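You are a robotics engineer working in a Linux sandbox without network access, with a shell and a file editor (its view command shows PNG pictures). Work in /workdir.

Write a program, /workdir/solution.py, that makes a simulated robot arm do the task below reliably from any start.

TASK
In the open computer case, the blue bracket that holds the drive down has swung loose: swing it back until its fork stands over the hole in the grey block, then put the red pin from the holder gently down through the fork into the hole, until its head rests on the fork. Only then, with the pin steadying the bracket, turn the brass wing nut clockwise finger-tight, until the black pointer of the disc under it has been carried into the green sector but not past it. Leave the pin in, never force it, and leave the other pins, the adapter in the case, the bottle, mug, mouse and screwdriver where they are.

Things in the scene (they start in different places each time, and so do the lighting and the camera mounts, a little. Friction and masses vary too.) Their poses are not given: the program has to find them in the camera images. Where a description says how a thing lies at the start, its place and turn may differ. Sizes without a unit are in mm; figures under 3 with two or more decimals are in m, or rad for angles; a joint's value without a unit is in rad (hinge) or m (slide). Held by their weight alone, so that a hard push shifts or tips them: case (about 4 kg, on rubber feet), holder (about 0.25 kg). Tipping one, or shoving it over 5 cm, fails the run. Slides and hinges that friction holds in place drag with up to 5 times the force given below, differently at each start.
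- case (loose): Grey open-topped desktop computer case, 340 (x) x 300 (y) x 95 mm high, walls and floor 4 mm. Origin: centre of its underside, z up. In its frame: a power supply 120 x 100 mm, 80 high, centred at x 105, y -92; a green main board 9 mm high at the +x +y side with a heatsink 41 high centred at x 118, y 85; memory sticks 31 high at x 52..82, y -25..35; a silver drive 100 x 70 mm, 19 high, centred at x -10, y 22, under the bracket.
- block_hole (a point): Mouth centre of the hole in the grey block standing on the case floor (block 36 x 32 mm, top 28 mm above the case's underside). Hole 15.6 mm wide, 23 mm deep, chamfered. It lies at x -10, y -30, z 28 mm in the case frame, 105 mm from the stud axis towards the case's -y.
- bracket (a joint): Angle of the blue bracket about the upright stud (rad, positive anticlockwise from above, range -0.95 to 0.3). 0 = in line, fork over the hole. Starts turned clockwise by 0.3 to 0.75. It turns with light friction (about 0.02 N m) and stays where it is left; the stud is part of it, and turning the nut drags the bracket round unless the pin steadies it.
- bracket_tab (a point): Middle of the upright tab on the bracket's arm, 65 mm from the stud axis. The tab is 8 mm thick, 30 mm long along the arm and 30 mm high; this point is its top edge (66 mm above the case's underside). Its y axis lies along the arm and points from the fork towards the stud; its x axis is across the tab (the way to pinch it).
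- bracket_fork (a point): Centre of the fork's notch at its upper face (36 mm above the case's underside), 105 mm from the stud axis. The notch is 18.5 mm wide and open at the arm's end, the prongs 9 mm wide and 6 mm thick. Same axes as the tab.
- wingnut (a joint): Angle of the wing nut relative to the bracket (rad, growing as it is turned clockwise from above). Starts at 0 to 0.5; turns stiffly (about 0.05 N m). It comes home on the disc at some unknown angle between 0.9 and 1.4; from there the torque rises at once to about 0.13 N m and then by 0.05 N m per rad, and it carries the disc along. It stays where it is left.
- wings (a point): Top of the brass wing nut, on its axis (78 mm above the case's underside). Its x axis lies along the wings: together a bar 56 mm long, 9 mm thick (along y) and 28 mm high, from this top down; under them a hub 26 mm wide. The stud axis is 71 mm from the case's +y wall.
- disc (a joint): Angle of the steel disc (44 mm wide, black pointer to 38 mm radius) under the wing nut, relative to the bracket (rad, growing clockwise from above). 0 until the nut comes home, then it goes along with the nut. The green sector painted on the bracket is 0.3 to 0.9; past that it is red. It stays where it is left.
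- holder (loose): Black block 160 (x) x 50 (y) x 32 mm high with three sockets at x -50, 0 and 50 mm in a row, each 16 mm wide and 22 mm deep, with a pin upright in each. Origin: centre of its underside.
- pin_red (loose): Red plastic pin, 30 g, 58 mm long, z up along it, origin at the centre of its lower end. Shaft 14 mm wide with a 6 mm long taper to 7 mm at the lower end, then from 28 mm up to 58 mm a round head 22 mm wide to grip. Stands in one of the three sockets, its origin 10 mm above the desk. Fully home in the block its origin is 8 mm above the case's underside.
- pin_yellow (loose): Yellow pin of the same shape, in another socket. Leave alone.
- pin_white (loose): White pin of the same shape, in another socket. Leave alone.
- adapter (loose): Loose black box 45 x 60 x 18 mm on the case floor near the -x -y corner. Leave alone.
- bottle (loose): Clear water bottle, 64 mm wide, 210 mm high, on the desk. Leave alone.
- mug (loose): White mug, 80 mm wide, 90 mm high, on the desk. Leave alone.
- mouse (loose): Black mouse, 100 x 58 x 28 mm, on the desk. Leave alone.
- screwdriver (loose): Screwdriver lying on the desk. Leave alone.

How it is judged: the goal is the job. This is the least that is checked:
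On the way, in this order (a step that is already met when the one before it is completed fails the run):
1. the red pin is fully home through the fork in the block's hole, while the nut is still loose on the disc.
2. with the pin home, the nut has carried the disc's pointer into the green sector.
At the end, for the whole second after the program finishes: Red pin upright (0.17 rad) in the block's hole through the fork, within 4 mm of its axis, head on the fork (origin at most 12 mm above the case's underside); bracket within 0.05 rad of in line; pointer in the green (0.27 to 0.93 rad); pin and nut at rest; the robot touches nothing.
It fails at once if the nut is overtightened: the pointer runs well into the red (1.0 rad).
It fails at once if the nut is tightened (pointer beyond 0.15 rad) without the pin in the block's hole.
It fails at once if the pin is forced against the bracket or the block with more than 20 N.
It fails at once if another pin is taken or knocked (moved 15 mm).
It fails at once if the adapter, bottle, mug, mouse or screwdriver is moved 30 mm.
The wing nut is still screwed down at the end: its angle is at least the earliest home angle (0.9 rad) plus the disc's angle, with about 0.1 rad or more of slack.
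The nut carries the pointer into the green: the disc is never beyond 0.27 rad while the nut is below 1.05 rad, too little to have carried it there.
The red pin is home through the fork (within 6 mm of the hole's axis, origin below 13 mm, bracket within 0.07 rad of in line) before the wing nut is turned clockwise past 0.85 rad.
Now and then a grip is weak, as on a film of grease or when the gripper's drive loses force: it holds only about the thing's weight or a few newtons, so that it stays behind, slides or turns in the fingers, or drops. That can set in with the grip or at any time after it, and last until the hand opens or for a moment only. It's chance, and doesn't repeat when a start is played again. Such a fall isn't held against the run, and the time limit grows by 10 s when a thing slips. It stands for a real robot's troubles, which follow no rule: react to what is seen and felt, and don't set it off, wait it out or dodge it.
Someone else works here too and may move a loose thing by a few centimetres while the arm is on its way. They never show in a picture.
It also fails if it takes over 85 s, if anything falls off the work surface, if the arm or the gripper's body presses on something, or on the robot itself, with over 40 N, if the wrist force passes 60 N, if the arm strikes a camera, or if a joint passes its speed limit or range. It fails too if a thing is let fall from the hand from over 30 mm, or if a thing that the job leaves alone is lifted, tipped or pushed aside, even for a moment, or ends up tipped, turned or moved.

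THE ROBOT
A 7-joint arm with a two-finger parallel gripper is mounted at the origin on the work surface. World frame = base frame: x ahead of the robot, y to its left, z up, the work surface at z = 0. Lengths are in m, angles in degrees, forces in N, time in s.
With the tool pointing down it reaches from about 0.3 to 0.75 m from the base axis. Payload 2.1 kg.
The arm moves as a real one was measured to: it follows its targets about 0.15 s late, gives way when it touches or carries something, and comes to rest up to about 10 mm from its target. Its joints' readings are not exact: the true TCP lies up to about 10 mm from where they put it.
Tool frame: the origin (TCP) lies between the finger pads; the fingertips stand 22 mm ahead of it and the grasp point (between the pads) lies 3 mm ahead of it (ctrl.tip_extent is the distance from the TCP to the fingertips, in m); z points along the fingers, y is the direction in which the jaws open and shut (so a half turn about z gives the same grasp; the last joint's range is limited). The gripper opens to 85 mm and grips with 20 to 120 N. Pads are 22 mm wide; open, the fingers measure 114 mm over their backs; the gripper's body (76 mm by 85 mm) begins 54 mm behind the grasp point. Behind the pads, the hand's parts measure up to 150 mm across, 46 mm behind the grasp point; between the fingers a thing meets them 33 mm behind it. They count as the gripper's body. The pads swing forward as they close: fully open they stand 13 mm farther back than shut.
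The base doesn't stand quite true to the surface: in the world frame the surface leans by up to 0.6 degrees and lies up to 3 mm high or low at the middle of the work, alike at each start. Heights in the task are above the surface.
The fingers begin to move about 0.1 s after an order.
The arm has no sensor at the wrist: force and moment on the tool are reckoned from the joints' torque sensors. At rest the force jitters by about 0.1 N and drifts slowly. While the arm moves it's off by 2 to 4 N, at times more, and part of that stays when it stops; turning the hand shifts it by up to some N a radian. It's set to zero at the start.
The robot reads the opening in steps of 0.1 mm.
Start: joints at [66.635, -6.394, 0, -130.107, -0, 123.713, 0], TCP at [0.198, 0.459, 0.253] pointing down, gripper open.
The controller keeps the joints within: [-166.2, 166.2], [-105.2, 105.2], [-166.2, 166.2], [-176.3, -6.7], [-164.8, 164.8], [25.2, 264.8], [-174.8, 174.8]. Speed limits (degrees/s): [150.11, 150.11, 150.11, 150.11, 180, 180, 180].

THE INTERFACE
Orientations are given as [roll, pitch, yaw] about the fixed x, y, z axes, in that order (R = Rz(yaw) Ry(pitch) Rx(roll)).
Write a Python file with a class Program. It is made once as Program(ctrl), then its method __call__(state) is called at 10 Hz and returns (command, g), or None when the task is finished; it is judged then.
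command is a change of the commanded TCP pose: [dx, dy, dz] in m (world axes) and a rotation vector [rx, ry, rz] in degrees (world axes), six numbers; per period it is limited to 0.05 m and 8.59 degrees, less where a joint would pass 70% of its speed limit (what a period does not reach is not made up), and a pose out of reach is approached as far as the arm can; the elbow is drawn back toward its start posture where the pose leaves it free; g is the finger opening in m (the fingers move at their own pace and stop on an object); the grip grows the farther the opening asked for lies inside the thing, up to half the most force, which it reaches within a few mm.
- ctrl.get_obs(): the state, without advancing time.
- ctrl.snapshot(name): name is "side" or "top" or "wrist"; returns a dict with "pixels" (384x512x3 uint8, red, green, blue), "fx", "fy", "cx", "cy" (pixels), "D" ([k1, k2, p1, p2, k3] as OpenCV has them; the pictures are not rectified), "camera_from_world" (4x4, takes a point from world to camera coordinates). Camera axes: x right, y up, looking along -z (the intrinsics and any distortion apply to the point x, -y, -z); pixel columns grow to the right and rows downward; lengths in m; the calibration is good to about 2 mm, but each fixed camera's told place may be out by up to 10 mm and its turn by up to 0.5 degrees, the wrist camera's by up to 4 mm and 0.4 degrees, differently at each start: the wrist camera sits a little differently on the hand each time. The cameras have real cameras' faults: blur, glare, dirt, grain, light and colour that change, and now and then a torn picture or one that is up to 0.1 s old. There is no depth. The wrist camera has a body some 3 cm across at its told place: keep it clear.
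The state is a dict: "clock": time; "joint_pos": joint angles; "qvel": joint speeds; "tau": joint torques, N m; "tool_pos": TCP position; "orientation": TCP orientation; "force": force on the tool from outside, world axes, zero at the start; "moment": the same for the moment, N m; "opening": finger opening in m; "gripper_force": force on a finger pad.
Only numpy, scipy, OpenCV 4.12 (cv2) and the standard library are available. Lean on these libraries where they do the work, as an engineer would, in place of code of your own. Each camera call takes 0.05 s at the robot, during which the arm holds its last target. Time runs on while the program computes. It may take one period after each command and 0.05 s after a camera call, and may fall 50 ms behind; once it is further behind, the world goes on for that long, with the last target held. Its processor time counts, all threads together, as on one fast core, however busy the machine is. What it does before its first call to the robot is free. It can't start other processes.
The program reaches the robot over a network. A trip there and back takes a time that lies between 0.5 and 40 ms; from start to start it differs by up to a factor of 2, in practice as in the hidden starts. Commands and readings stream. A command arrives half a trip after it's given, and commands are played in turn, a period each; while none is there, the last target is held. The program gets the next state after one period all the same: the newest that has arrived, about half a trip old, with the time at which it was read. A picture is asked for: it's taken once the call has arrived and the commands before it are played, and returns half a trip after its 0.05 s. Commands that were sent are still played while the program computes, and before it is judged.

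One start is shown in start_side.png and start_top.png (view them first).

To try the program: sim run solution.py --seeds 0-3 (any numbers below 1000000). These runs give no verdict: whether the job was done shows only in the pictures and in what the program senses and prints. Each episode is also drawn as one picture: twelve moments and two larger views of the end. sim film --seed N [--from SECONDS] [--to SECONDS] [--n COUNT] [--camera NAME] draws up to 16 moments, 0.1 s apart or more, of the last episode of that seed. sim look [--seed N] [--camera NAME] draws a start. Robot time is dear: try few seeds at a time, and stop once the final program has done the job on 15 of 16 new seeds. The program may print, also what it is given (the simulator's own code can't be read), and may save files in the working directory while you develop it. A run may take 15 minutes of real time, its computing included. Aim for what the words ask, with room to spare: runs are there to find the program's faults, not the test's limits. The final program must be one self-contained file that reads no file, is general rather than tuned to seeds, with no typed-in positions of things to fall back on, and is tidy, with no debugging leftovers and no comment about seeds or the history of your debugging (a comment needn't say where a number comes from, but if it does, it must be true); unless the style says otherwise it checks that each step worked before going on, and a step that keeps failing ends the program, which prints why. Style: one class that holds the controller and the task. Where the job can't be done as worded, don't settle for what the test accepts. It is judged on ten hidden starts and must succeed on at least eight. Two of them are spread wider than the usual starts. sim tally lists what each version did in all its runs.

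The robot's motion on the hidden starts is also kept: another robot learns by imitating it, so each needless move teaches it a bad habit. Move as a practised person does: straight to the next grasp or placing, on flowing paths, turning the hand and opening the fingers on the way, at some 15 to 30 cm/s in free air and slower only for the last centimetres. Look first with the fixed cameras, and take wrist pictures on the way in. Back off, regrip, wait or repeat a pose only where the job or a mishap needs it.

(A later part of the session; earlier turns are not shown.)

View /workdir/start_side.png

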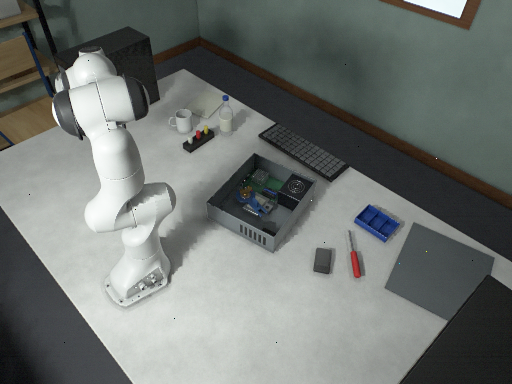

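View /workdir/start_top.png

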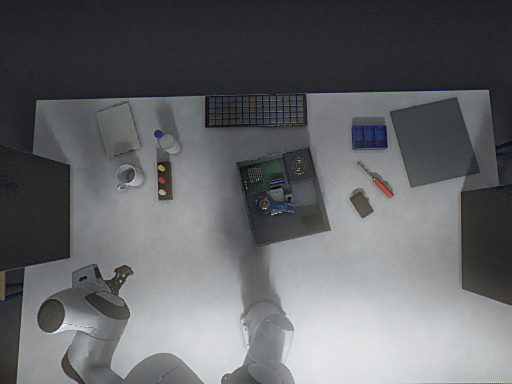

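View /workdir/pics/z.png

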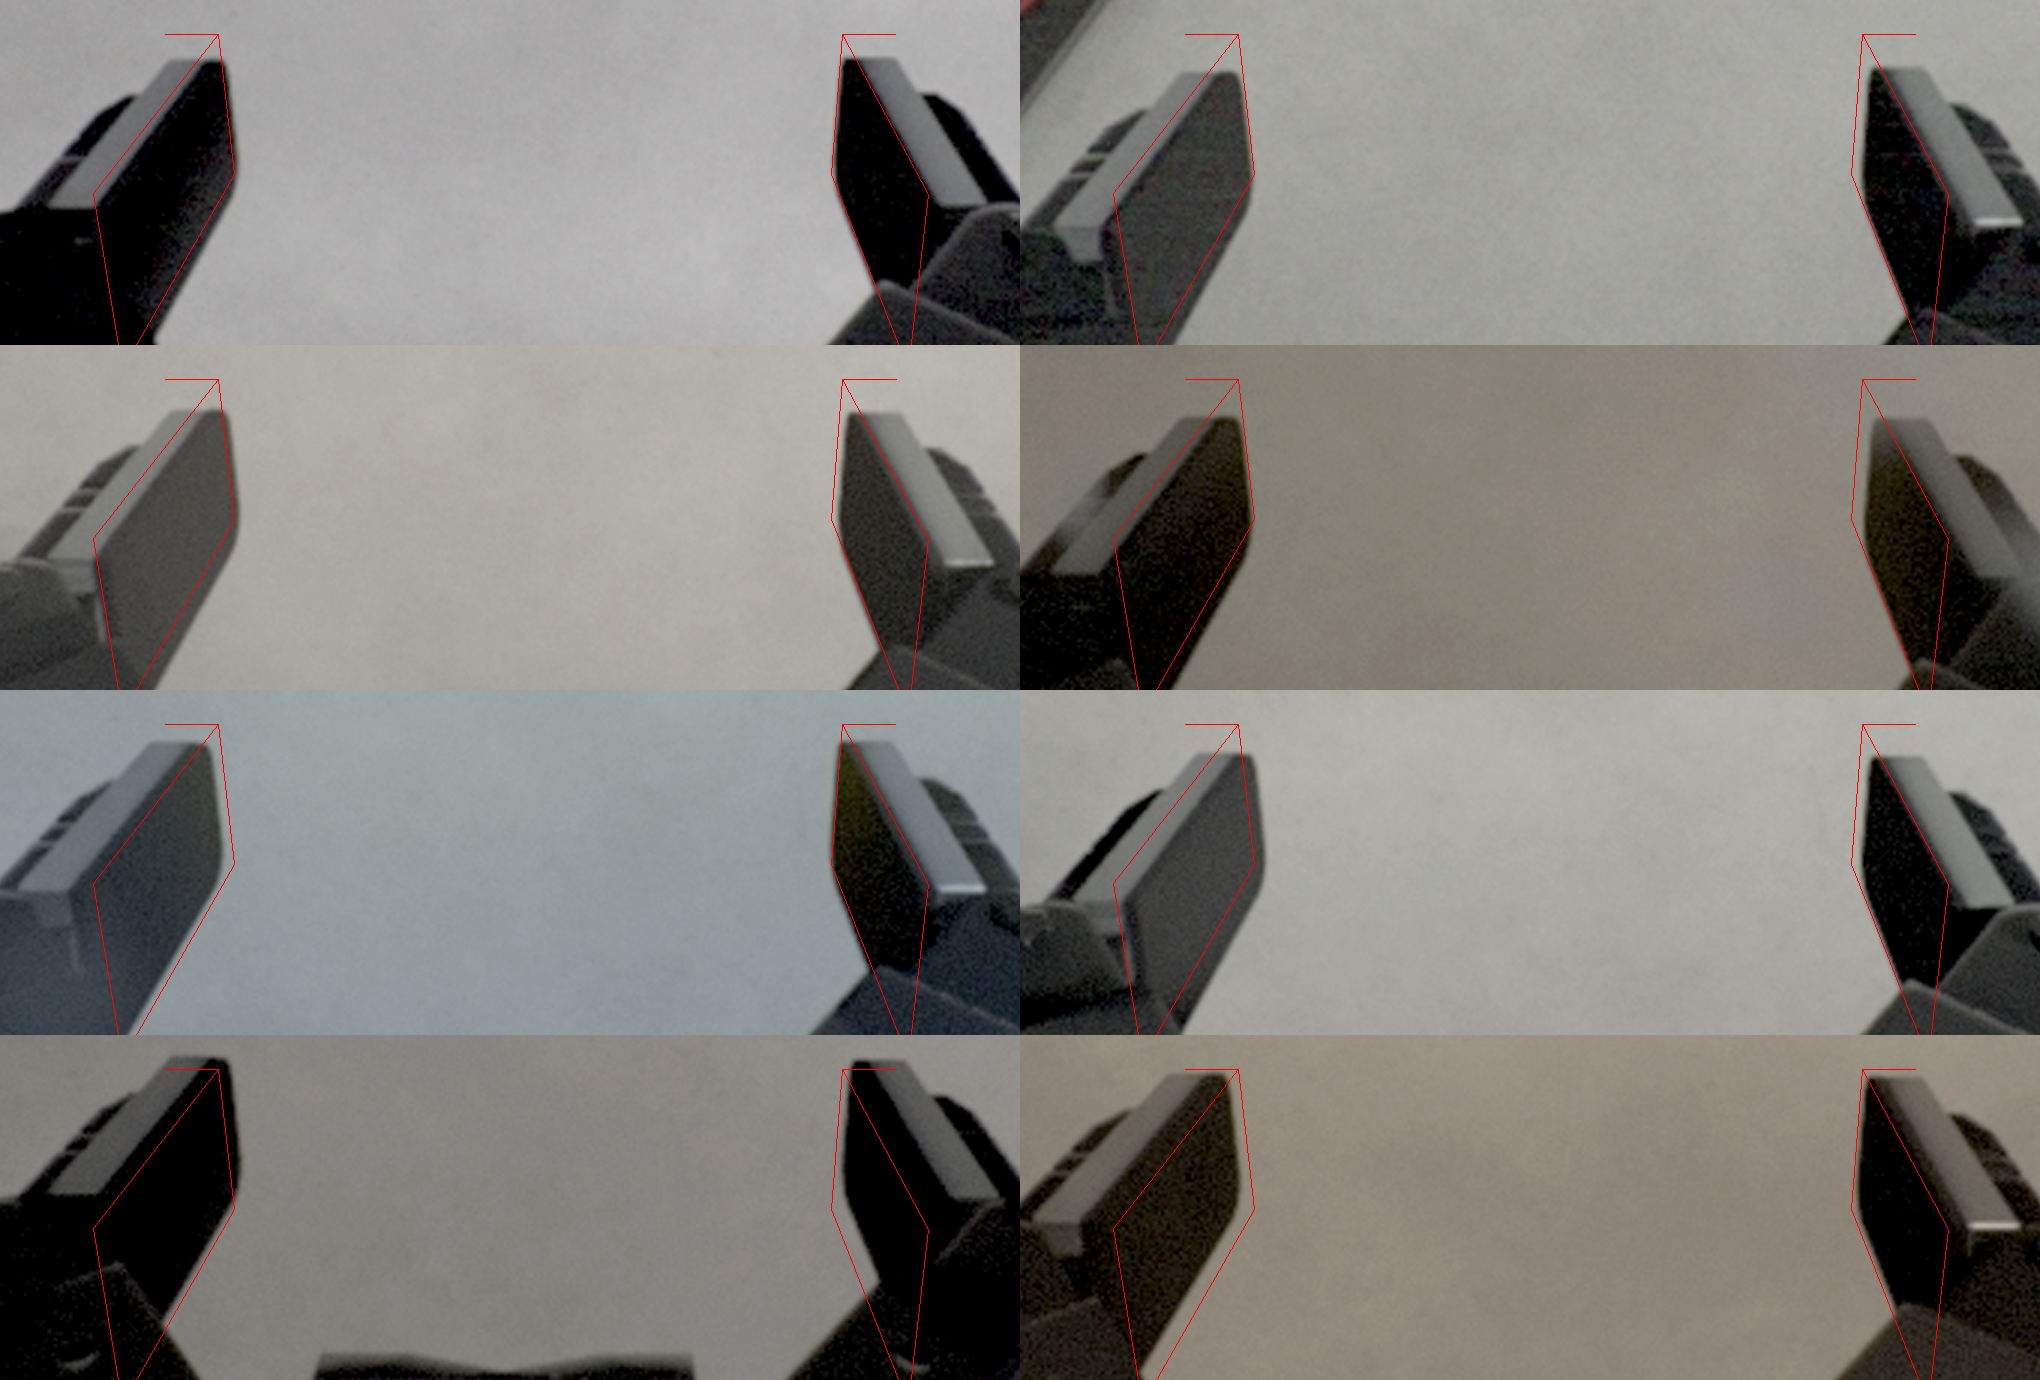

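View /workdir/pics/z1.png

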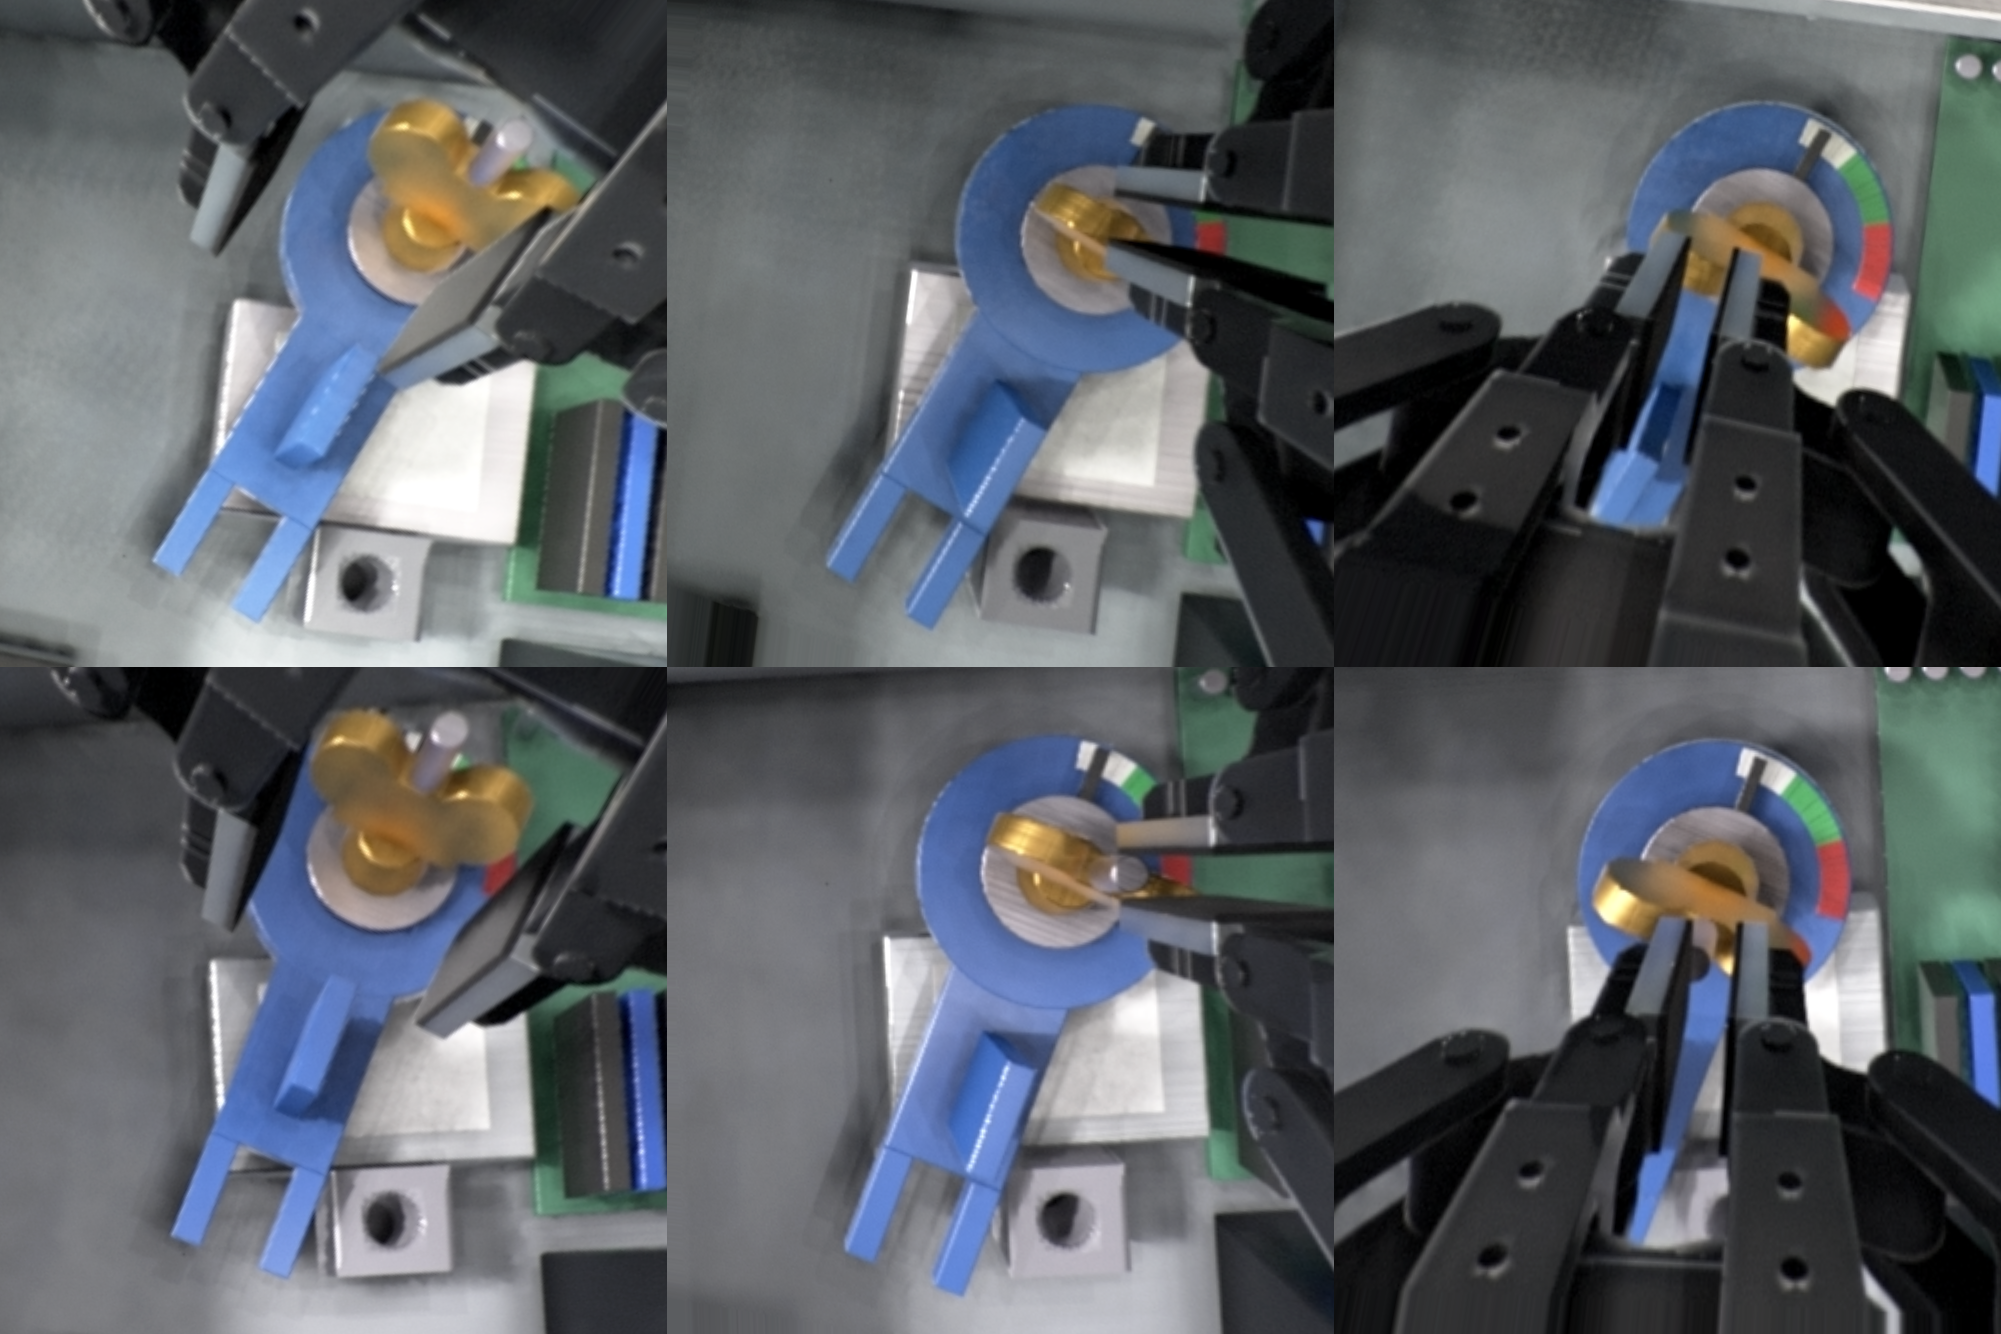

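```bash
cd /workdir; cat > part1.py <<'E'
"""Swing the bracket into line, pin it through its fork, and tighten the wing nut into the green.

The top camera gives the rough layout. On each approach, outlines of the known shapes are fitted
to wrist pictures, which places them relative to the hand. Units are m, rad, N and s.
"""
import itertools
from collections import deque

import cv2
import numpy as np
from scipy.optimize import least_squares
from scipy.spatial.transform import Rotation

cv2.setNumThreads(1)

MM = 1e-3
UP = np.array([0.0, 0.0, 1.0])


# ---------------------------------------------------------------- geometry

def turn(angle):
    """Matrix of a turn about z."""
    c, s = np.cos(angle), np.sin(angle)
    return np.array([[c, -s, 0.0], [s, c, 0.0], [0.0, 0.0, 1.0]])


def pointing_down(yaw):
    return Rotation.from_euler("xyz", [np.pi, 0.0, yaw])


def wrap(angle, period=2 * np.pi):
    return (angle + period / 2) % period - period / 2


def limited(vector, length):
    return vector * min(1.0, length / max(np.linalg.norm(vector), 1e-12))


def box(xs, ys, zs):
    """Corners of a box whose extents are given in mm."""
    return np.array(list(itertools.product(xs, ys, zs))) * MM


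def lathe(*rings):
    """Points of a convex solid about z, from (radius, height) pairs in mm."""
    a = np.linspace(0, 2 * np.pi, 40, endpoint=False)
    return np.vstack([np.c_[r * np.cos(a), r * np.sin(a), np.full(a.size, z)] for r, z in rings]) * MM


# A shape is a list of convex parts. Those in the case have their origin on the stud axis,
# level with the case's underside; the pin has its origin in the middle of its head.
BRACKET = [lathe((40, 33), (40, 36)), box((-18.25, 18.25), (-89, 0), (33, 36)),
           box((-18.25, -9.25), (-120, -80), (33, 36)), box((9.25, 18.25), (-120, -80), (33, 36)),
           box((-4, 4), (-80, -50), (36, 66))]
NUT = [lathe((12, -4.5), (12, 4.5))[:, [0, 2, 1]] + np.array([x, 0, 66]) * MM for x in (-16, 16)] + [
    box((-16, 16), (-4.5, 4.5), (52, 64)), lathe((13, 40), (13, 43), (9, 52))]
STUD = [lathe((4, 66), (4, 88))]
HOLE = np.array([0.0, -105.0, 0.0]) * MM
BORE = [lathe((7.8, 26)) + HOLE]
BLOCK = [box((-18, 18), (-16, 16), (28,)) + HOLE]
DRIVE = [box((-50, 50), (-88, -18), (19,))]
PIN = [lathe((11, -15), (11, 15)), lathe((3.5, -43), (7, -37), (7, -15))]
HOLDER = [box((-80, 80), (-25, 25), (0, 32))]
PIN_TIP = 43 * MM
PIN_HOME_Z = 51 * MM
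PIN_HOLDER_Z = 53 * MM


def fingertip(opening):
    """How far the fingertips stand ahead of the TCP; the pads swing forward as they close."""
    return 22 * MM - 13 * MM * (max(opening, 0.0) / 0.085) ** 2.4


def pads(opening):
    half, tip = opening / 2 / MM, fingertip(opening) / MM
    return [np.vstack([box((-11, 11), ys, (tip - 37.5, tip - 3)), box((-8.5, 8.5), ys, (tip,))])
            for ys in ((half, half + 7.5), (-half, -half - 7.5))]


def finger_links(opening):
    half, tip = opening / 2 / MM, fingertip(opening) / MM
    return [part * [1, side, 1] for side in (1, -1) for part in (
        box((-9, 9), (half + 6, half + 17), (tip - 45, tip - 9)),
        np.vstack([box((-14, 14), (half + 1, half + 22), (tip - 38,)),
                   box((-20, 20), (half - 4, 72), (tip - 55, -60))]))]


# ---------------------------------------------------------------- pictures

def project(shot, points):
    """Pixels of world points (an array of any shape that ends in 3)."""
    pose = shot["camera_from_world"]
    p = points @ pose[:3, :3].T + pose[:3, 3]
    depth = np.maximum(-p[..., 2], 0.01)
    x, y = p[..., 0] / depth, -p[..., 1] / depth
    k1, k2, p1, p2, k3 = shot["D"]
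    r2 = np.minimum(x * x + y * y, 1.5)  # the lens model only holds inside the picture
    gain = 1 + r2 * (k1 + r2 * (k2 + r2 * k3))
    return np.stack([shot["fx"] * (x * gain + 2 * p1 * x * y + p2 * (r2 + 2 * x * x)) + shot["cx"],
                     shot["fy"] * (y * gain + 2 * p2 * x * y + p1 * (r2 + 2 * y * y)) + shot["cy"]], -1)


def develop(shot):
    """Add white-balanced channels, each of which makes one material stand out."""
    rgb = cv2.GaussianBlur(shot["pixels"].astype(np.float32), (0, 0), 0.8)
    sparse = rgb[:280:6, ::6].reshape(-1, 3) + 4
    r, g, b = (c / np.float32(w) for c, w in zip(cv2.split(rgb), np.median(sparse / sparse[:, 1:2], 0)))
    light = 40 * np.log((r + 2 * g + b) / 4 + 25)
    return dict(shot, light=light, dark=-light, blue=np.maximum(b - np.maximum(r, g - 0.5 * (b - r)), 0),
                red=np.maximum(r - g - 1.5 * np.abs(g - b), 0), green=np.maximum(g - np.maximum(r, b), 0),
                brass=np.clip(np.minimum(r - b, 2.5 * (g - b)), 0, 45))


def sample(image, pixels):
    return cv2.remap(image, pixels.astype(np.float32), None, cv2.INTER_LINEAR, borderMode=cv2.BORDER_REPLICATE)


def grid(half, step):
    """Square of level points about the origin."""
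    ticks = np.arange(-round(half / step), round(half / step) + 1) * step
    x, y = np.meshgrid(ticks, ticks)
    return np.dstack([x, y, np.zeros_like(x)])


def rectangle(points, centre, half):
    """Distance outside a level rectangle (negative inside)."""
    return np.maximum(abs(points[..., 0] - centre[0]) - half[0], abs(points[..., 1] - centre[1]) - half[1])


def contrast(distance, width):
    """Kernel that takes the mean just inside an outline less the mean just outside."""
    kernel = -distance * np.exp(-np.minimum((distance / width) ** 2 / 2, 30))
    return np.where(kernel > 0, kernel / kernel[kernel > 0].sum(), -kernel / kernel[kernel < 0].sum())


def search(shot, centre, spread, yaws, size, step, patterns):
    """Slide and turn patterns over plan views of a picture; returns the best (score, place, yaw).

    A pattern is (channel, height, function from points in the thing's frame to a kernel).
    """
    area, window = grid(spread + size, step) + centre, grid(size, step).astype(np.float32)
    plans = [sample(shot[channel], project(shot, area + height * UP)) for channel, height, _ in patterns]
    margin, found = len(window) // 2, []
    for yaw in yaws:
        local = window @ turn(yaw).astype(np.float32)
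        scores = sum(cv2.matchTemplate(plan, pattern[2](local).astype(np.float32), cv2.TM_CCORR)
                     for plan, pattern in zip(plans, patterns))
        _, score, _, (column, row) = cv2.minMaxLoc(scores)
        found.append((score, area[row + margin, column + margin], yaw))
    return max(found, key=lambda item: item[0])


def silhouette(shot, shape, rotation, origin):
    mask = np.zeros(shot["pixels"].shape[:2], np.uint8)
    for part in shape:
        corners = np.rint(project(shot, part @ rotation.T + origin) * 8).astype(np.int32)
        cv2.fillConvexPoly(mask, cv2.convexHull(corners), 1, shift=3)
    return mask


def outline(shot, shape, rotation, origin, hidden):
    """Visible points of a shape's outline, in its own frame, and their outward normals in the picture."""
    points, normals = [], []
    for part in shape:
        pixels = project(shot, part @ rotation.T + origin)
        loop = cv2.convexHull(pixels.astype(np.float32), returnPoints=False)[:, 0]
        loop = np.r_[loop, loop[0]]
        sides = np.diff(pixels[loop], axis=0)
        along = np.r_[0, np.cumsum(np.linalg.norm(sides, axis=1))]
        stops = np.linspace(0, along[-1], int(np.clip(along[-1] / 3, 24, 70)) + 2)[1:-1]
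        points.append(np.column_stack([np.interp(stops, along, column) for column in part[loop].T]))
        normals.append(sides[np.searchsorted(along, stops) - 1, ::-1] * [1, -1])
    points, normals = np.vstack(points), np.vstack(normals)
    normals /= np.linalg.norm(normals, axis=1, keepdims=True)
    pixels = project(shot, points @ rotation.T + origin)[None]
    own = silhouette(shot, shape, rotation, origin)
    free = (sample(hidden, pixels) + sample(own, pixels + 2.5 * normals))[0] == 0
    return points[free], normals[free], own


def nearest_edges(image, pixels, normals, reach):
    """Where, along each normal, the channel falls most steeply, and how steeply."""
    steps = np.arange(-reach - 1, reach + 2)
    lines = pixels[:, None] + steps[:, None] * normals[:, None]
    across = (normals[:, ::-1] * [1, -1])[:, None]
    profile = sum(sample(image, lines + k * across) for k in (-1.5, 0, 1.5)) / 3
    fall = profile[:, :-2] - profile[:, 2:]
    best = np.argmax((fall * np.exp(-0.5 * (steps[1:-1] / reach) ** 2))[:, 1:-1], axis=1) + 1
    before, peak, after = (fall[np.arange(len(best)), best + k] for k in (-1, 0, 1))
    fraction = np.clip((after - before) / np.maximum(2 * (2 * peak - before - after), 1e-3), -1, 1)
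    return pixels + (steps[1:-1][best] + fraction)[:, None] * normals, peak


def fit(shot, layers, guess, sigma, hidden, reaches=(8, 4, 3)):
    """Fit outlines to a picture; returns the parameters and (matched, visible) points per layer.

    Layers run from front to back; each is (shape, channel, function from parameters to a pose).
    A layer without a channel only hides what is behind it.
    """
    def pixels_of(points, pose, x):
        rotation, origin = pose(x)
        return project(shot, points @ rotation.T + origin)

    def misses(x):
        return [((pixels_of(points, pose, x) - edges) * normals).sum(1)
                for points, pose, edges, normals, _ in matches]

    x, sigma = np.array(guess, float), np.asarray(sigma, float)
    for reach in reaches:
        cover, matches = hidden.copy(), []
        cover[[0, -1]] = cover[:, [0, -1]] = 1
        for shape, channel, pose in layers:
            points, normals, own = outline(shot, shape, *pose(x), cv2.dilate(cover, np.ones((5, 5))))
            cover |= own
            if channel:
                edges, steep = np.zeros((0, 2)), np.zeros(0)
                if len(points):
                    edges, steep = nearest_edges(shot[channel], pixels_of(points, pose, x), normals, reach)
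                matches.append((points, pose, edges, normals, np.clip((steep - 1.5) / 5, 0, 1)))
        weight, miss = np.concatenate([m[4] for m in matches]), np.concatenate(misses(x))
        slopes = np.column_stack([(np.concatenate(misses(x + 0.01 * d)) - miss) / 0.01 for d in np.diag(sigma)])
        matrix = np.vstack([weight[:, None] * slopes, np.eye(len(x))])
        offset = np.r_[weight * miss, (x - guess) / sigma]
        x += sigma * least_squares(lambda d: matrix @ d + offset, np.zeros(len(x)), lambda d: matrix.copy(),
                                   loss="soft_l1" if reach > 4 else "cauchy", max_nfev=15).x
    return x, np.array([(np.sum((abs(miss) < 1.5) & (m[4] > 0.2)), len(miss))
                        for miss, m in zip(misses(x), matches)])


# The case's parameters: stud x, y, underside z, and the world yaws of case, bracket and wings.
CASE_YAW, BRACKET_YAW, NUT_YAW = 3, 4, 5
CASE_LAYERS = [(shape, channel, lambda x, k=k: (turn(x[k]), x[:3])) for shape, channel, k in (
    (STUD, None, CASE_YAW), (NUT, "brass", NUT_YAW), (BRACKET, "blue", BRACKET_YAW),
    (BORE, "dark", CASE_YAW), (BLOCK, "light", CASE_YAW), (DRIVE, "light", CASE_YAW))]


def bracket_pattern(points):
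    arm = np.maximum(rectangle(points, (0, -0.06), (0.018, 0.06)), -rectangle(points, (0, -0.12), (0.009, 0.031)))
    return contrast(np.minimum(np.linalg.norm(points, axis=-1) - 0.04, arm), 5 * MM)


def spot_pattern(radius, centre=(0.0, 0.0, 0.0)):
    return lambda points: contrast(np.linalg.norm(points - centre, axis=-1) - radius, radius / 2)


def best_yaw(shot, channel, inside, outside, origin, yaws):
    """The yaw about origin at which the inside points most outshine the outside points."""
    turns = np.array([turn(yaw).T for yaw in yaws])
    inner, outer = (sample(shot[channel], project(shot, points @ turns + origin)).mean(1)
                    for points in (inside, outside))
    return yaws[np.argmax(inner - outer)]
E
cat > t1.py <<'E'
import pickle,glob,os,time
from part1 import *
np.set_printoptions(precision=2,suppress=True,linewidth=200)
def tool(st): return Rotation.from_euler('xyz',st['orientation'],degrees=True).as_matrix(),st['tool_pos']
def draw(sh,layers,x,hidden,k=2):
    im=cv2.resize(((sh['pixels'][...,::-1]/255.)**.7*255).astype(np.uint8),None,fx=k,fy=k,interpolation=cv2.INTER_CUBIC)
    cover=hidden.copy()
    cv2.drawContours(im,[c*k for c in cv2.findContours(hidden,cv2.RETR_LIST,1)[0]],-1,(255,0,255))
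    for s,c,p in layers:
        R,t=p(x);pts,n,own=outline(sh,s,R,t,cover);cover|=own
        for u in project(sh,pts@R.T+t): cv2.circle(im,tuple(np.rint((u+.5)*k-.5).astype(int).tolist()),1,(0,255,255),-1)
    return im
def calib(sh,st):
    R,t=tool(st);T=np.eye(4);T[:3,:3]=R;T[:3,3]=t
    sh=dict(develop(sh),camera_from_world=sh['camera_from_world']@T)
    o=st['opening'];pose=lambda x:(turn(x[3]),x[:3])
    L=[(finger_links(o),None,pose),(pads(o),'dark',pose)];h=np.zeros((384,512),np.uint8)
    x,q=fit(sh,L,np.zeros(4),[.004]*3+[.004],h,(16,10,5,3))
    return x,q,sh,draw(sh,L,x,h,3)
if __name__=='__main__':
  X=[];ims=[]
  for f in sorted(glob.glob('d0/*.pkl')):
    d=pickle.load(open(f,'rb'));t=time.process_time();x,q,sh,im=calib(d['wrist'],d['st']);X.append(x*1e3);print(x*1e3,q,round(time.process_time()-t,3));ims.append(im[235*3:384*3,60*3:400*3])
  print(np.mean(X,0),np.std(X,0))
  cv2.imwrite('pics/z.png',np.vstack([np.hstack(ims[i:i+2]) for i in range(0,4,2)]))
E
python3 t1.py
```

View /workdir/pics/z.png

```text
[ 2.01 -0.41 -0.08 -0.85] [[56 75]] 0.028
[ 1.94 -0.74 -3.23 -3.79] [[58 75]] 0.021
[ 2.79 -0.91 -0.71  4.09] [[57 76]] 0.02
[ 1.99 -0.87 -3.92  2.37] [[58 76]] 0.021
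[-0.09  0.73 -2.13 -0.25] [[58 77]] 0.022
[ 2.87 -1.52 -0.14  5.15] [[55 75]] 0.019
[-2.9  -1.29  0.45  5.89] [[56 75]] 0.022
[-2.52  0.33 -3.65  6.67] [[59 77]] 0.021
[-0.23 -1.62 -4.06  0.2 ] [[54 76]] 0.017
[ 1.48 -1.17 -1.98 -0.19] [[59 75]] 0.019
[-0.83 -0.41  1.77 -0.32] [[57 75]] 0.02
[ 0.47 -0.79 -4.67  3.68] [[58 76]] 0.021
[ 0.72  1.06 -2.03  4.47] [[56 76]] 0.02
[-1.59  0.   -3.85  2.17] [[57 77]] 0.021
[-0.36 -2.73  0.16  1.41] [[55 75]] 0.021
[-0.32 -0.48 -2.78 -0.35] [[58 76]] 0.02
[ 1.73  0.34 -3.57  2.88] [[57 76]] 0.021
[-0.71  3.32 -3.38  1.83] [[58 76]] 0.019
[-1.32 -0.44 -2.08  1.56] [[57 76]] 0.021
[ 0.84  1.65 -1.2   7.07] [[59 77]] 0.022
[-0.18 -1.9  -2.25  1.16] [[57 74]] 0.021
[ 1.83 -1.65 -2.63 -2.67] [[57 76]] 0.02
[-0.5  -0.46 -3.02  0.21] [[59 76]] 0.019
[-0.27 -2.31 -3.25  2.22] [[57 75]] 0.021
[ 1.47  2.14 -1.88 -0.99] [[56 75]] 0.021
[ 1.27 -0.86 -0.07 -0.52] [[54 75]] 0.021
[ 2.08  2.1   0.42 -1.1 ] [[56 76]] 0.021
[ 2.9   0.4  -2.07  4.01] [[57 75]] 0.021
[-3.06  2.68  0.21 -1.07] [[55 75]] 0.02
[-1.61  1.42  0.68  1.91] [[56 75]] 0.021
[-2.16 -3.2  -1.48  6.16] [[57 76]] 0.02
[ 1.47  2.42 -1.52  0.19] [[58 77]] 0.022
[ 0.29 -0.16 -1.81  1.66] [1.69 1.59 1.64 2.7 ]
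```

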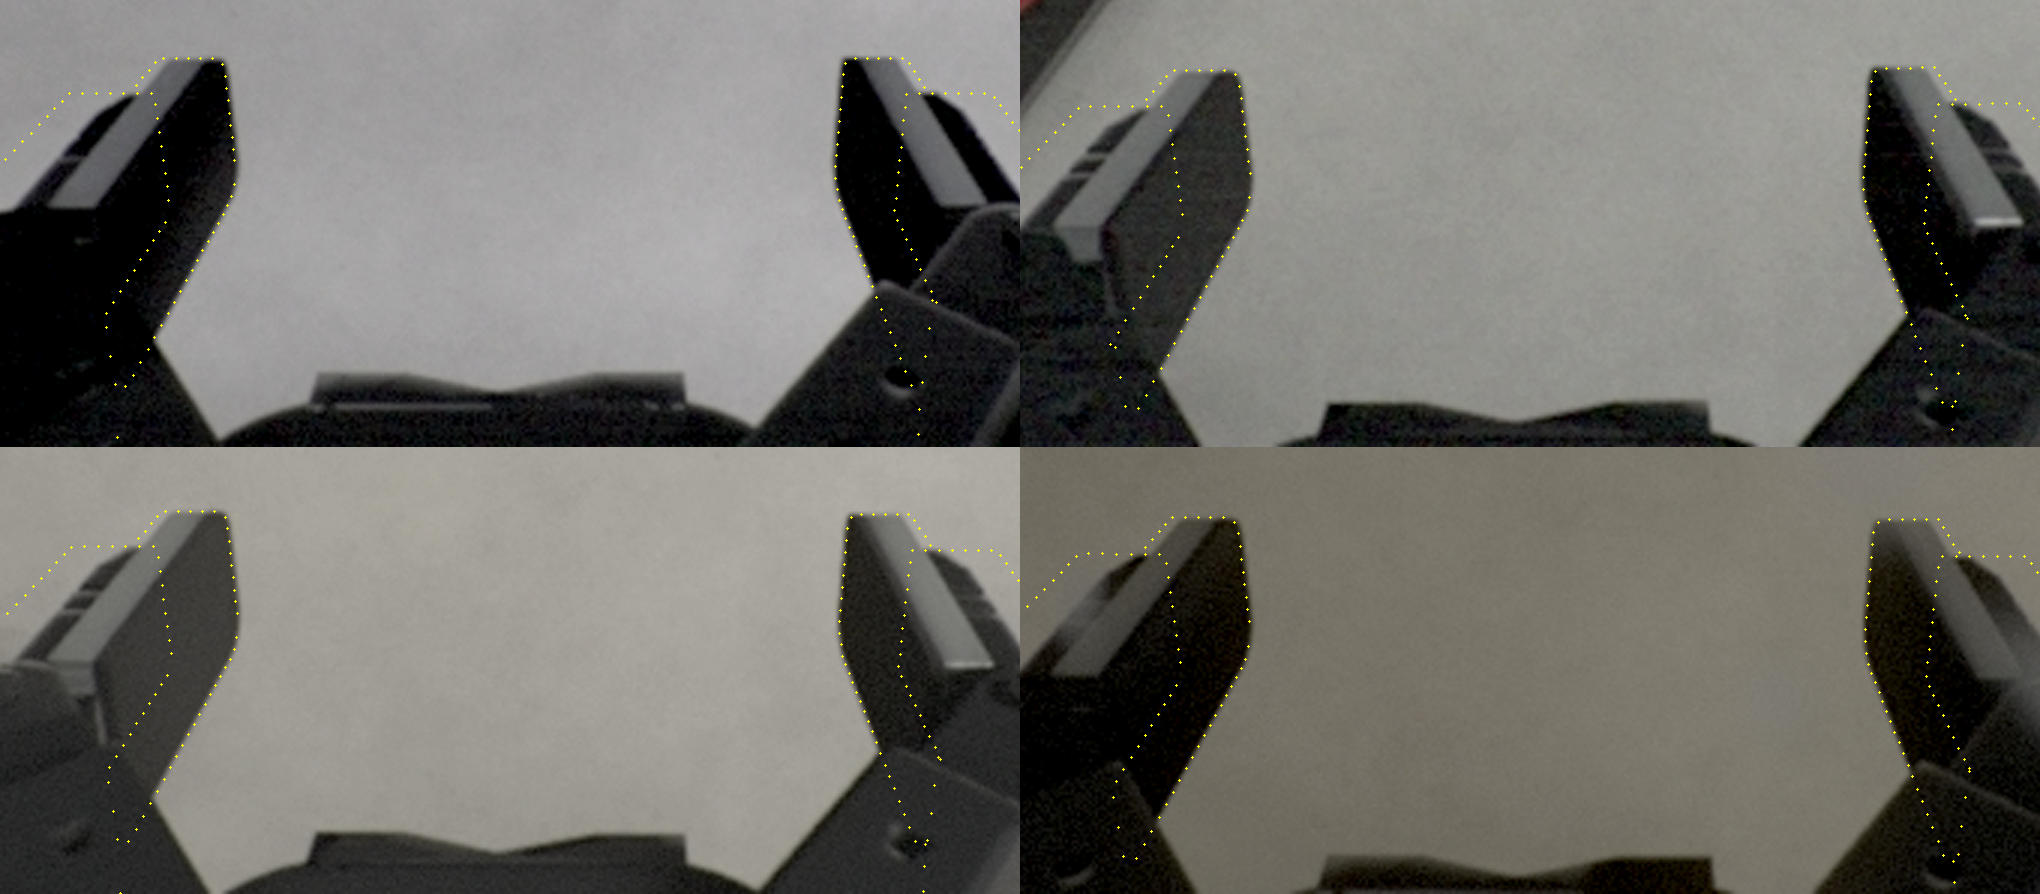

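```bash
cd /workdir; cat > t2.py <<'E'
from t1 import *
ims=[]
for n,f in enumerate(sorted(glob.glob('d1/*.pkl'))):
    log,shots=pickle.load(open(f,'rb'))
    cal=calib(shots[0][1],shots[0][2])[0]+[0,0,.0018,0];print('cal',cal*1e3)
    def prep(k):
        tag,sh,a,b=shots[k];R,t=tool(a);T=np.eye(4);T[:3,3]=R@cal[:3]
        sh=dict(develop(sh),camera_from_world=sh['camera_from_world']@T)
        return tag,sh,silhouette(sh,pads(a['opening'])+finger_links(a['opening']),R,t)
    c=shots[8][2]['tool_pos']*[1,1,0]
    for k in range(2,10):
        t0=time.process_time();tag,sh,h=prep(k)
        if k<5:
            s,p,yaw=search(sh,c,.06,np.arange(-1.2,.3,.07),.126,.002,[('blue',.036,bracket_pattern)])
            cy=best_yaw(sh,'dark',lathe((2,26),(5.5,26))+HOLE,lathe((12,28),(14,28))+HOLE,p,np.arange(-.5,.5,.01))
            ny=best_yaw(sh,'brass',box(range(-24,25,4),(-2,2),(60,66,72)),box(range(-24,25,4),(-16,16),(66,)),p,yaw+np.arange(-.9,.4,.05))
            x=np.r_[p,cy,yaw,ny]
        x,q=fit(sh,CASE_LAYERS,x,[.005,.005,.005,.05,.05,.2],h)
        print(tag,x[:3]*1e3,x[3:].round(3)*100,(x[4]-x[5]).round(2),(x[:3]+turn(x[3])@HOLE)[:2]*1e3,q.tolist(),round(s),round(time.process_time()-t0,3))
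        if n==3 and k in (4,5,8,9): ims.append(draw(sh,CASE_LAYERS,x,h)[:600,150:850])
    for k in (10,11):
        tag,sh,h=prep(k)
        s,p,_=search(sh,shots[11][2]['tool_pos']*[1,1,0],.06,[0],.03,.0015,[('red',.056,spot_pattern(.012))])
        L=[(PIN[:1],'red',lambda x:(np.eye(3),x[:3]))]
        x,q=fit(sh,L,p+[0,0,.053],[.005]*3,h);print(tag,x*1e3,q.tolist(),round(s))
        s,c,yaw=search(sh,p,.06,np.arange(-1.57,1.57,.08),.1,.003,[('dark',.026,lambda q:contrast(rectangle(q,(0,0),(.08,.025)),.005))])
        slot=np.round((p-c)@turn(yaw)[:,0]/.05)*.05
        L.append((HOLDER,'dark',lambda x:(turn(x[3]),x[:3]-turn(x[3])@[slot,0,.053])))
        x,q=fit(sh,L,np.r_[x,yaw],[.005]*3+[.1],h);print('   ',x*1e3,q.tolist(),round(s))
        if n==3: ims.append(draw(sh,L,x,h)[:600,150:850])
cv2.imwrite('pics/z.png',np.vstack([np.hstack(ims[i:i+3]) for i in range(0,6,3)]))
# response
A=[];B=[]
for f in glob.glob('d1/*.pkl'):
    log,_=pickle.load(open(f,'rb'));c=np.array([l[1] for l in log]);y=np.array([l[0]['tool_pos'] for l in log])
    for i in list(range(43,58))+list(range(63,78))+list(range(83,98))+list(range(246,272))+list(range(277,290)):
        for k in range(3): A.append(c[i-6:i,k][::-1]-c[i-7,k]);B.append(y[i,k]-c[i-7,k])
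from scipy.optimize import nnls
print(nnls(np.array(A),np.array(B)))
E
python3 t2.py
```

View /workdir/pics/z.png

```text
cal [ 2.8  -0.91  1.1   4.1 ]
mv [ 475.42 -113.29    9.3 ] [ -15.6  -77.4 -110.5] 0.33 [ 459.09 -217.01] [[44, 57], [127, 161], [8, 24], [34, 38], [36, 38]] 22 0.051
mv [ 473.72 -113.46    4.88] [ -16.7  -79.2 -111.9] 0.33 [ 456.28 -217.  ] [[38, 52], [122, 151], [15, 24], [38, 53], [25, 27]] 24 0.048
hi [ 473.35 -113.41    3.25] [ -17.1  -79.8 -113.7] 0.34 [ 455.51 -216.88] [[37, 52], [119, 148], [16, 24], [42, 52], [24, 28]] 26 0.048
tab [ 473.87 -110.02    4.34] [ -16.3  -79.1 -110.4] 0.31 [ 456.88 -213.63] [[48, 74], [113, 132], [17, 25], [68, 70], [16, 23]] 26 0.018
hole [ 469.63 -109.59    1.85] [ -14.   -78.2 -101.6] 0.23 [ 454.95 -213.56] [[17, 24], [82, 103], [17, 25], [49, 70], [10, 16]] 26 0.018
nut [ 474.95 -110.06    3.21] [ -16.5  -79.1 -106.9] 0.28 [ 457.75 -213.64] [[40, 74], [154, 186], [7, 23], [23, 40], [35, 39]] 26 0.018
nut0 [ 475.59 -110.95    4.79] [ -16.9  -79.  -108.9] 0.3 [ 457.98 -214.47] [[55, 74], [157, 182], [8, 25], [37, 70], [18, 31]] 26 0.017
nut1 [ 475.76 -111.24    4.67] [ -16.4  -79.7 -111.9] 0.32 [ 458.58 -214.83] [[35, 39], [38, 47], [0, 0], [0, 0], [11, 11]] 26 0.015
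pin0 [447.77 320.02  41.43] [[34, 34]] 71
    [ 446.13  320.17   46.67 -200.38] [[35, 35], [57, 63]] 25
pin1 [444.35 320.35  44.74] [[49, 49]] 79
    [ 440.58  320.84   52.49 -200.5 ] [[35, 51], [53, 60]] 26
cal [-0.84 -0.42  3.56 -0.33]
mv [561.62 -78.24   9.86] [-11.2 -52.4 -53.1] 0.01 [ 549.93 -182.59] [[37, 59], [123, 154], [8, 24], [25, 39], [38, 42]] 42 0.05
mv [559.75 -79.71   2.  ] [-12.1 -53.9 -52.2] -0.02 [ 547.07 -183.94] [[24, 54], [105, 156], [17, 24], [37, 51], [33, 35]] 46 0.048
hi [559.58 -79.57   3.18] [-13.1 -54.7 -52.8] -0.02 [ 545.88 -183.67] [[41, 54], [126, 155], [19, 24], [37, 51], [31, 34]] 51 0.046
tab [559.63 -76.15   3.18] [-11.7 -53.7 -60.5] 0.07 [ 547.4  -180.43] [[41, 59], [125, 143], [12, 25], [48, 67], [20, 31]] 51 0.017
hole [557.02 -76.31   2.02] [-12.1 -53.9 -59.2] 0.05 [ 544.4  -180.55] [[10, 24], [89, 105], [17, 25], [54, 70], [7, 18]] 51 0.018
nut [561.22 -76.98   4.02] [-12.1 -54.1 -50.2] -0.04 [ 548.56 -181.22] [[59, 84], [125, 148], [8, 11], [25, 30], [33, 46]] 51 0.019
nut0 [560.97 -77.42   5.58] [-11.5 -54.  -60.6] 0.07 [ 548.92 -181.73] [[35, 42], [154, 187], [9, 24], [26, 59], [20, 23]] 51 0.018
nut1 [561.33 -77.07   5.11] [-14.9 -54.6 -67.4] 0.13 [ 545.78 -180.91] [[37, 46], [40, 45], [0, 0], [0, 0], [4, 4]] 51 0.015
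pin0 [396.06 247.4   48.05] [[35, 35]] 89
    [ 395.47  247.42   49.7  -229.51] [[35, 35], [50, 57]] 21
pin1 [393.39 248.53  49.3 ] [[49, 49]] 90
    [ 392.84  248.55   50.54 -223.17] [[50, 50], [39, 48]] 17
cal [-0.51 -0.46 -1.24  0.25]
mv [542.83 -94.11   7.93] [  5.6 -35.3 -40.4] 0.05 [ 548.7  -198.95] [[41, 58], [124, 144], [5, 24], [28, 31], [41, 44]] 41 0.047
mv [540.02 -95.48   5.43] [  5.1 -36.4 -41.5] 0.05 [ 545.36 -200.34] [[44, 55], [128, 159], [16, 24], [50, 52], [32, 35]] 51 0.046
hi [539.66 -95.34   3.08] [  4.9 -37.1 -41.7] 0.05 [ 544.82 -200.21] [[38, 46], [122, 151], [20, 24], [52, 53], [31, 34]] 61 0.046
tab [539.26 -92.28   4.3 ] [  6.4 -35.9 -41.5] 0.06 [ 545.95 -197.07] [[60, 76], [115, 133], [17, 26], [68, 69], [23, 30]] 61 0.016
hole [536.78 -92.5    2.59] [  6.5 -36.  -34.1] -0.02 [ 543.59 -197.27] [[13, 23], [87, 105], [19, 25], [61, 70], [11, 14]] 61 0.016
nut [541.24 -91.79   2.21] [  5.4 -36.5 -38.8] 0.02 [ 546.91 -196.64] [[57, 80], [132, 168], [1, 22], [28, 39], [40, 45]] 61 0.017
nut0 [541.56 -93.05   5.8 ] [  5.7 -36.5 -48. ] 0.11 [ 547.51 -197.88] [[35, 57], [156, 176], [3, 25], [40, 63], [15, 28]] 61 0.018
nut1 [541.43 -93.03   4.8 ] [  3.9 -34.9 -49.8] 0.15 [ 545.52 -197.95] [[41, 54], [43, 48], [0, 0], [0, 0], [12, 13]] 61 0.016
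pin0 [367.08 387.8   45.84] [[35, 35]] 71
    [365.58 387.62  49.55 265.42] [[35, 35], [61, 69]] 31
pin1 [363.25 388.4   48.25] [[50, 50]] 73
    [362.61 388.23  49.69 263.49] [[51, 51], [39, 42]] 24
cal [1.49 2.43 0.3  0.45]
mv [ 529.99 -112.91    8.65] [-11.8 -68.8 -70.8] 0.02 [ 517.58 -217.18] [[41, 57], [127, 151], [8, 19], [34, 34], [37, 43]] 31 0.047
mv [ 527.41 -114.78    4.24] [-12.4 -70.2 -69.8] -0.0 [ 514.45 -218.98] [[23, 52], [95, 154], [18, 24], [53, 53], [28, 32]] 40 0.046
hi [ 526.89 -114.35    5.72] [-13.  -70.2 -71.6] 0.01 [ 513.32 -218.47] [[43, 53], [110, 150], [19, 24], [53, 53], [26, 30]] 39 0.046
tab [ 527.1  -111.      5.18] [-12.  -69.8 -76.1] 0.06 [ 514.57 -215.25] [[32, 49], [123, 143], [18, 26], [61, 70], [24, 31]] 39 0.017
hole [ 524.3  -111.4     4.76] [-11.8 -69.2 -59.3] -0.1 [ 511.92 -215.67] [[14, 20], [94, 109], [20, 25], [51, 70], [15, 21]] 39 0.017
nut [ 529.02 -110.96    4.23] [-12.9 -69.9 -70.4] 0.0 [ 515.53 -215.09] [[57, 85], [135, 172], [3, 7], [19, 27], [39, 43]] 39 0.018
nut0 [ 528.45 -111.65    8.17] [-12.3 -70.5 -73.7] 0.03 [ 515.53 -215.85] [[31, 45], [136, 177], [15, 24], [64, 69], [6, 24]] 39 0.017
nut1 [ 529.08 -111.56    8.47] [-16.7 -70.4 -75.9] 0.05 [ 511.63 -215.1 ] [[28, 43], [37, 43], [0, 0], [0, 0], [3, 4]] 39 0.016
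pin0 [510.21 331.74  39.24] [[34, 34]] 55
    [518.8  329.59  26.52 410.2 ] [[15, 33], [56, 67]] 25
pin1 [503.95 332.45  47.41] [[51, 51]] 43
    [510.58 330.49  37.94 411.67] [[16, 49], [53, 64]] 26
(array([0.16, 0.  , 0.67, 0.23, 0.01, 0.  ]), 0.1251095670615629)
```

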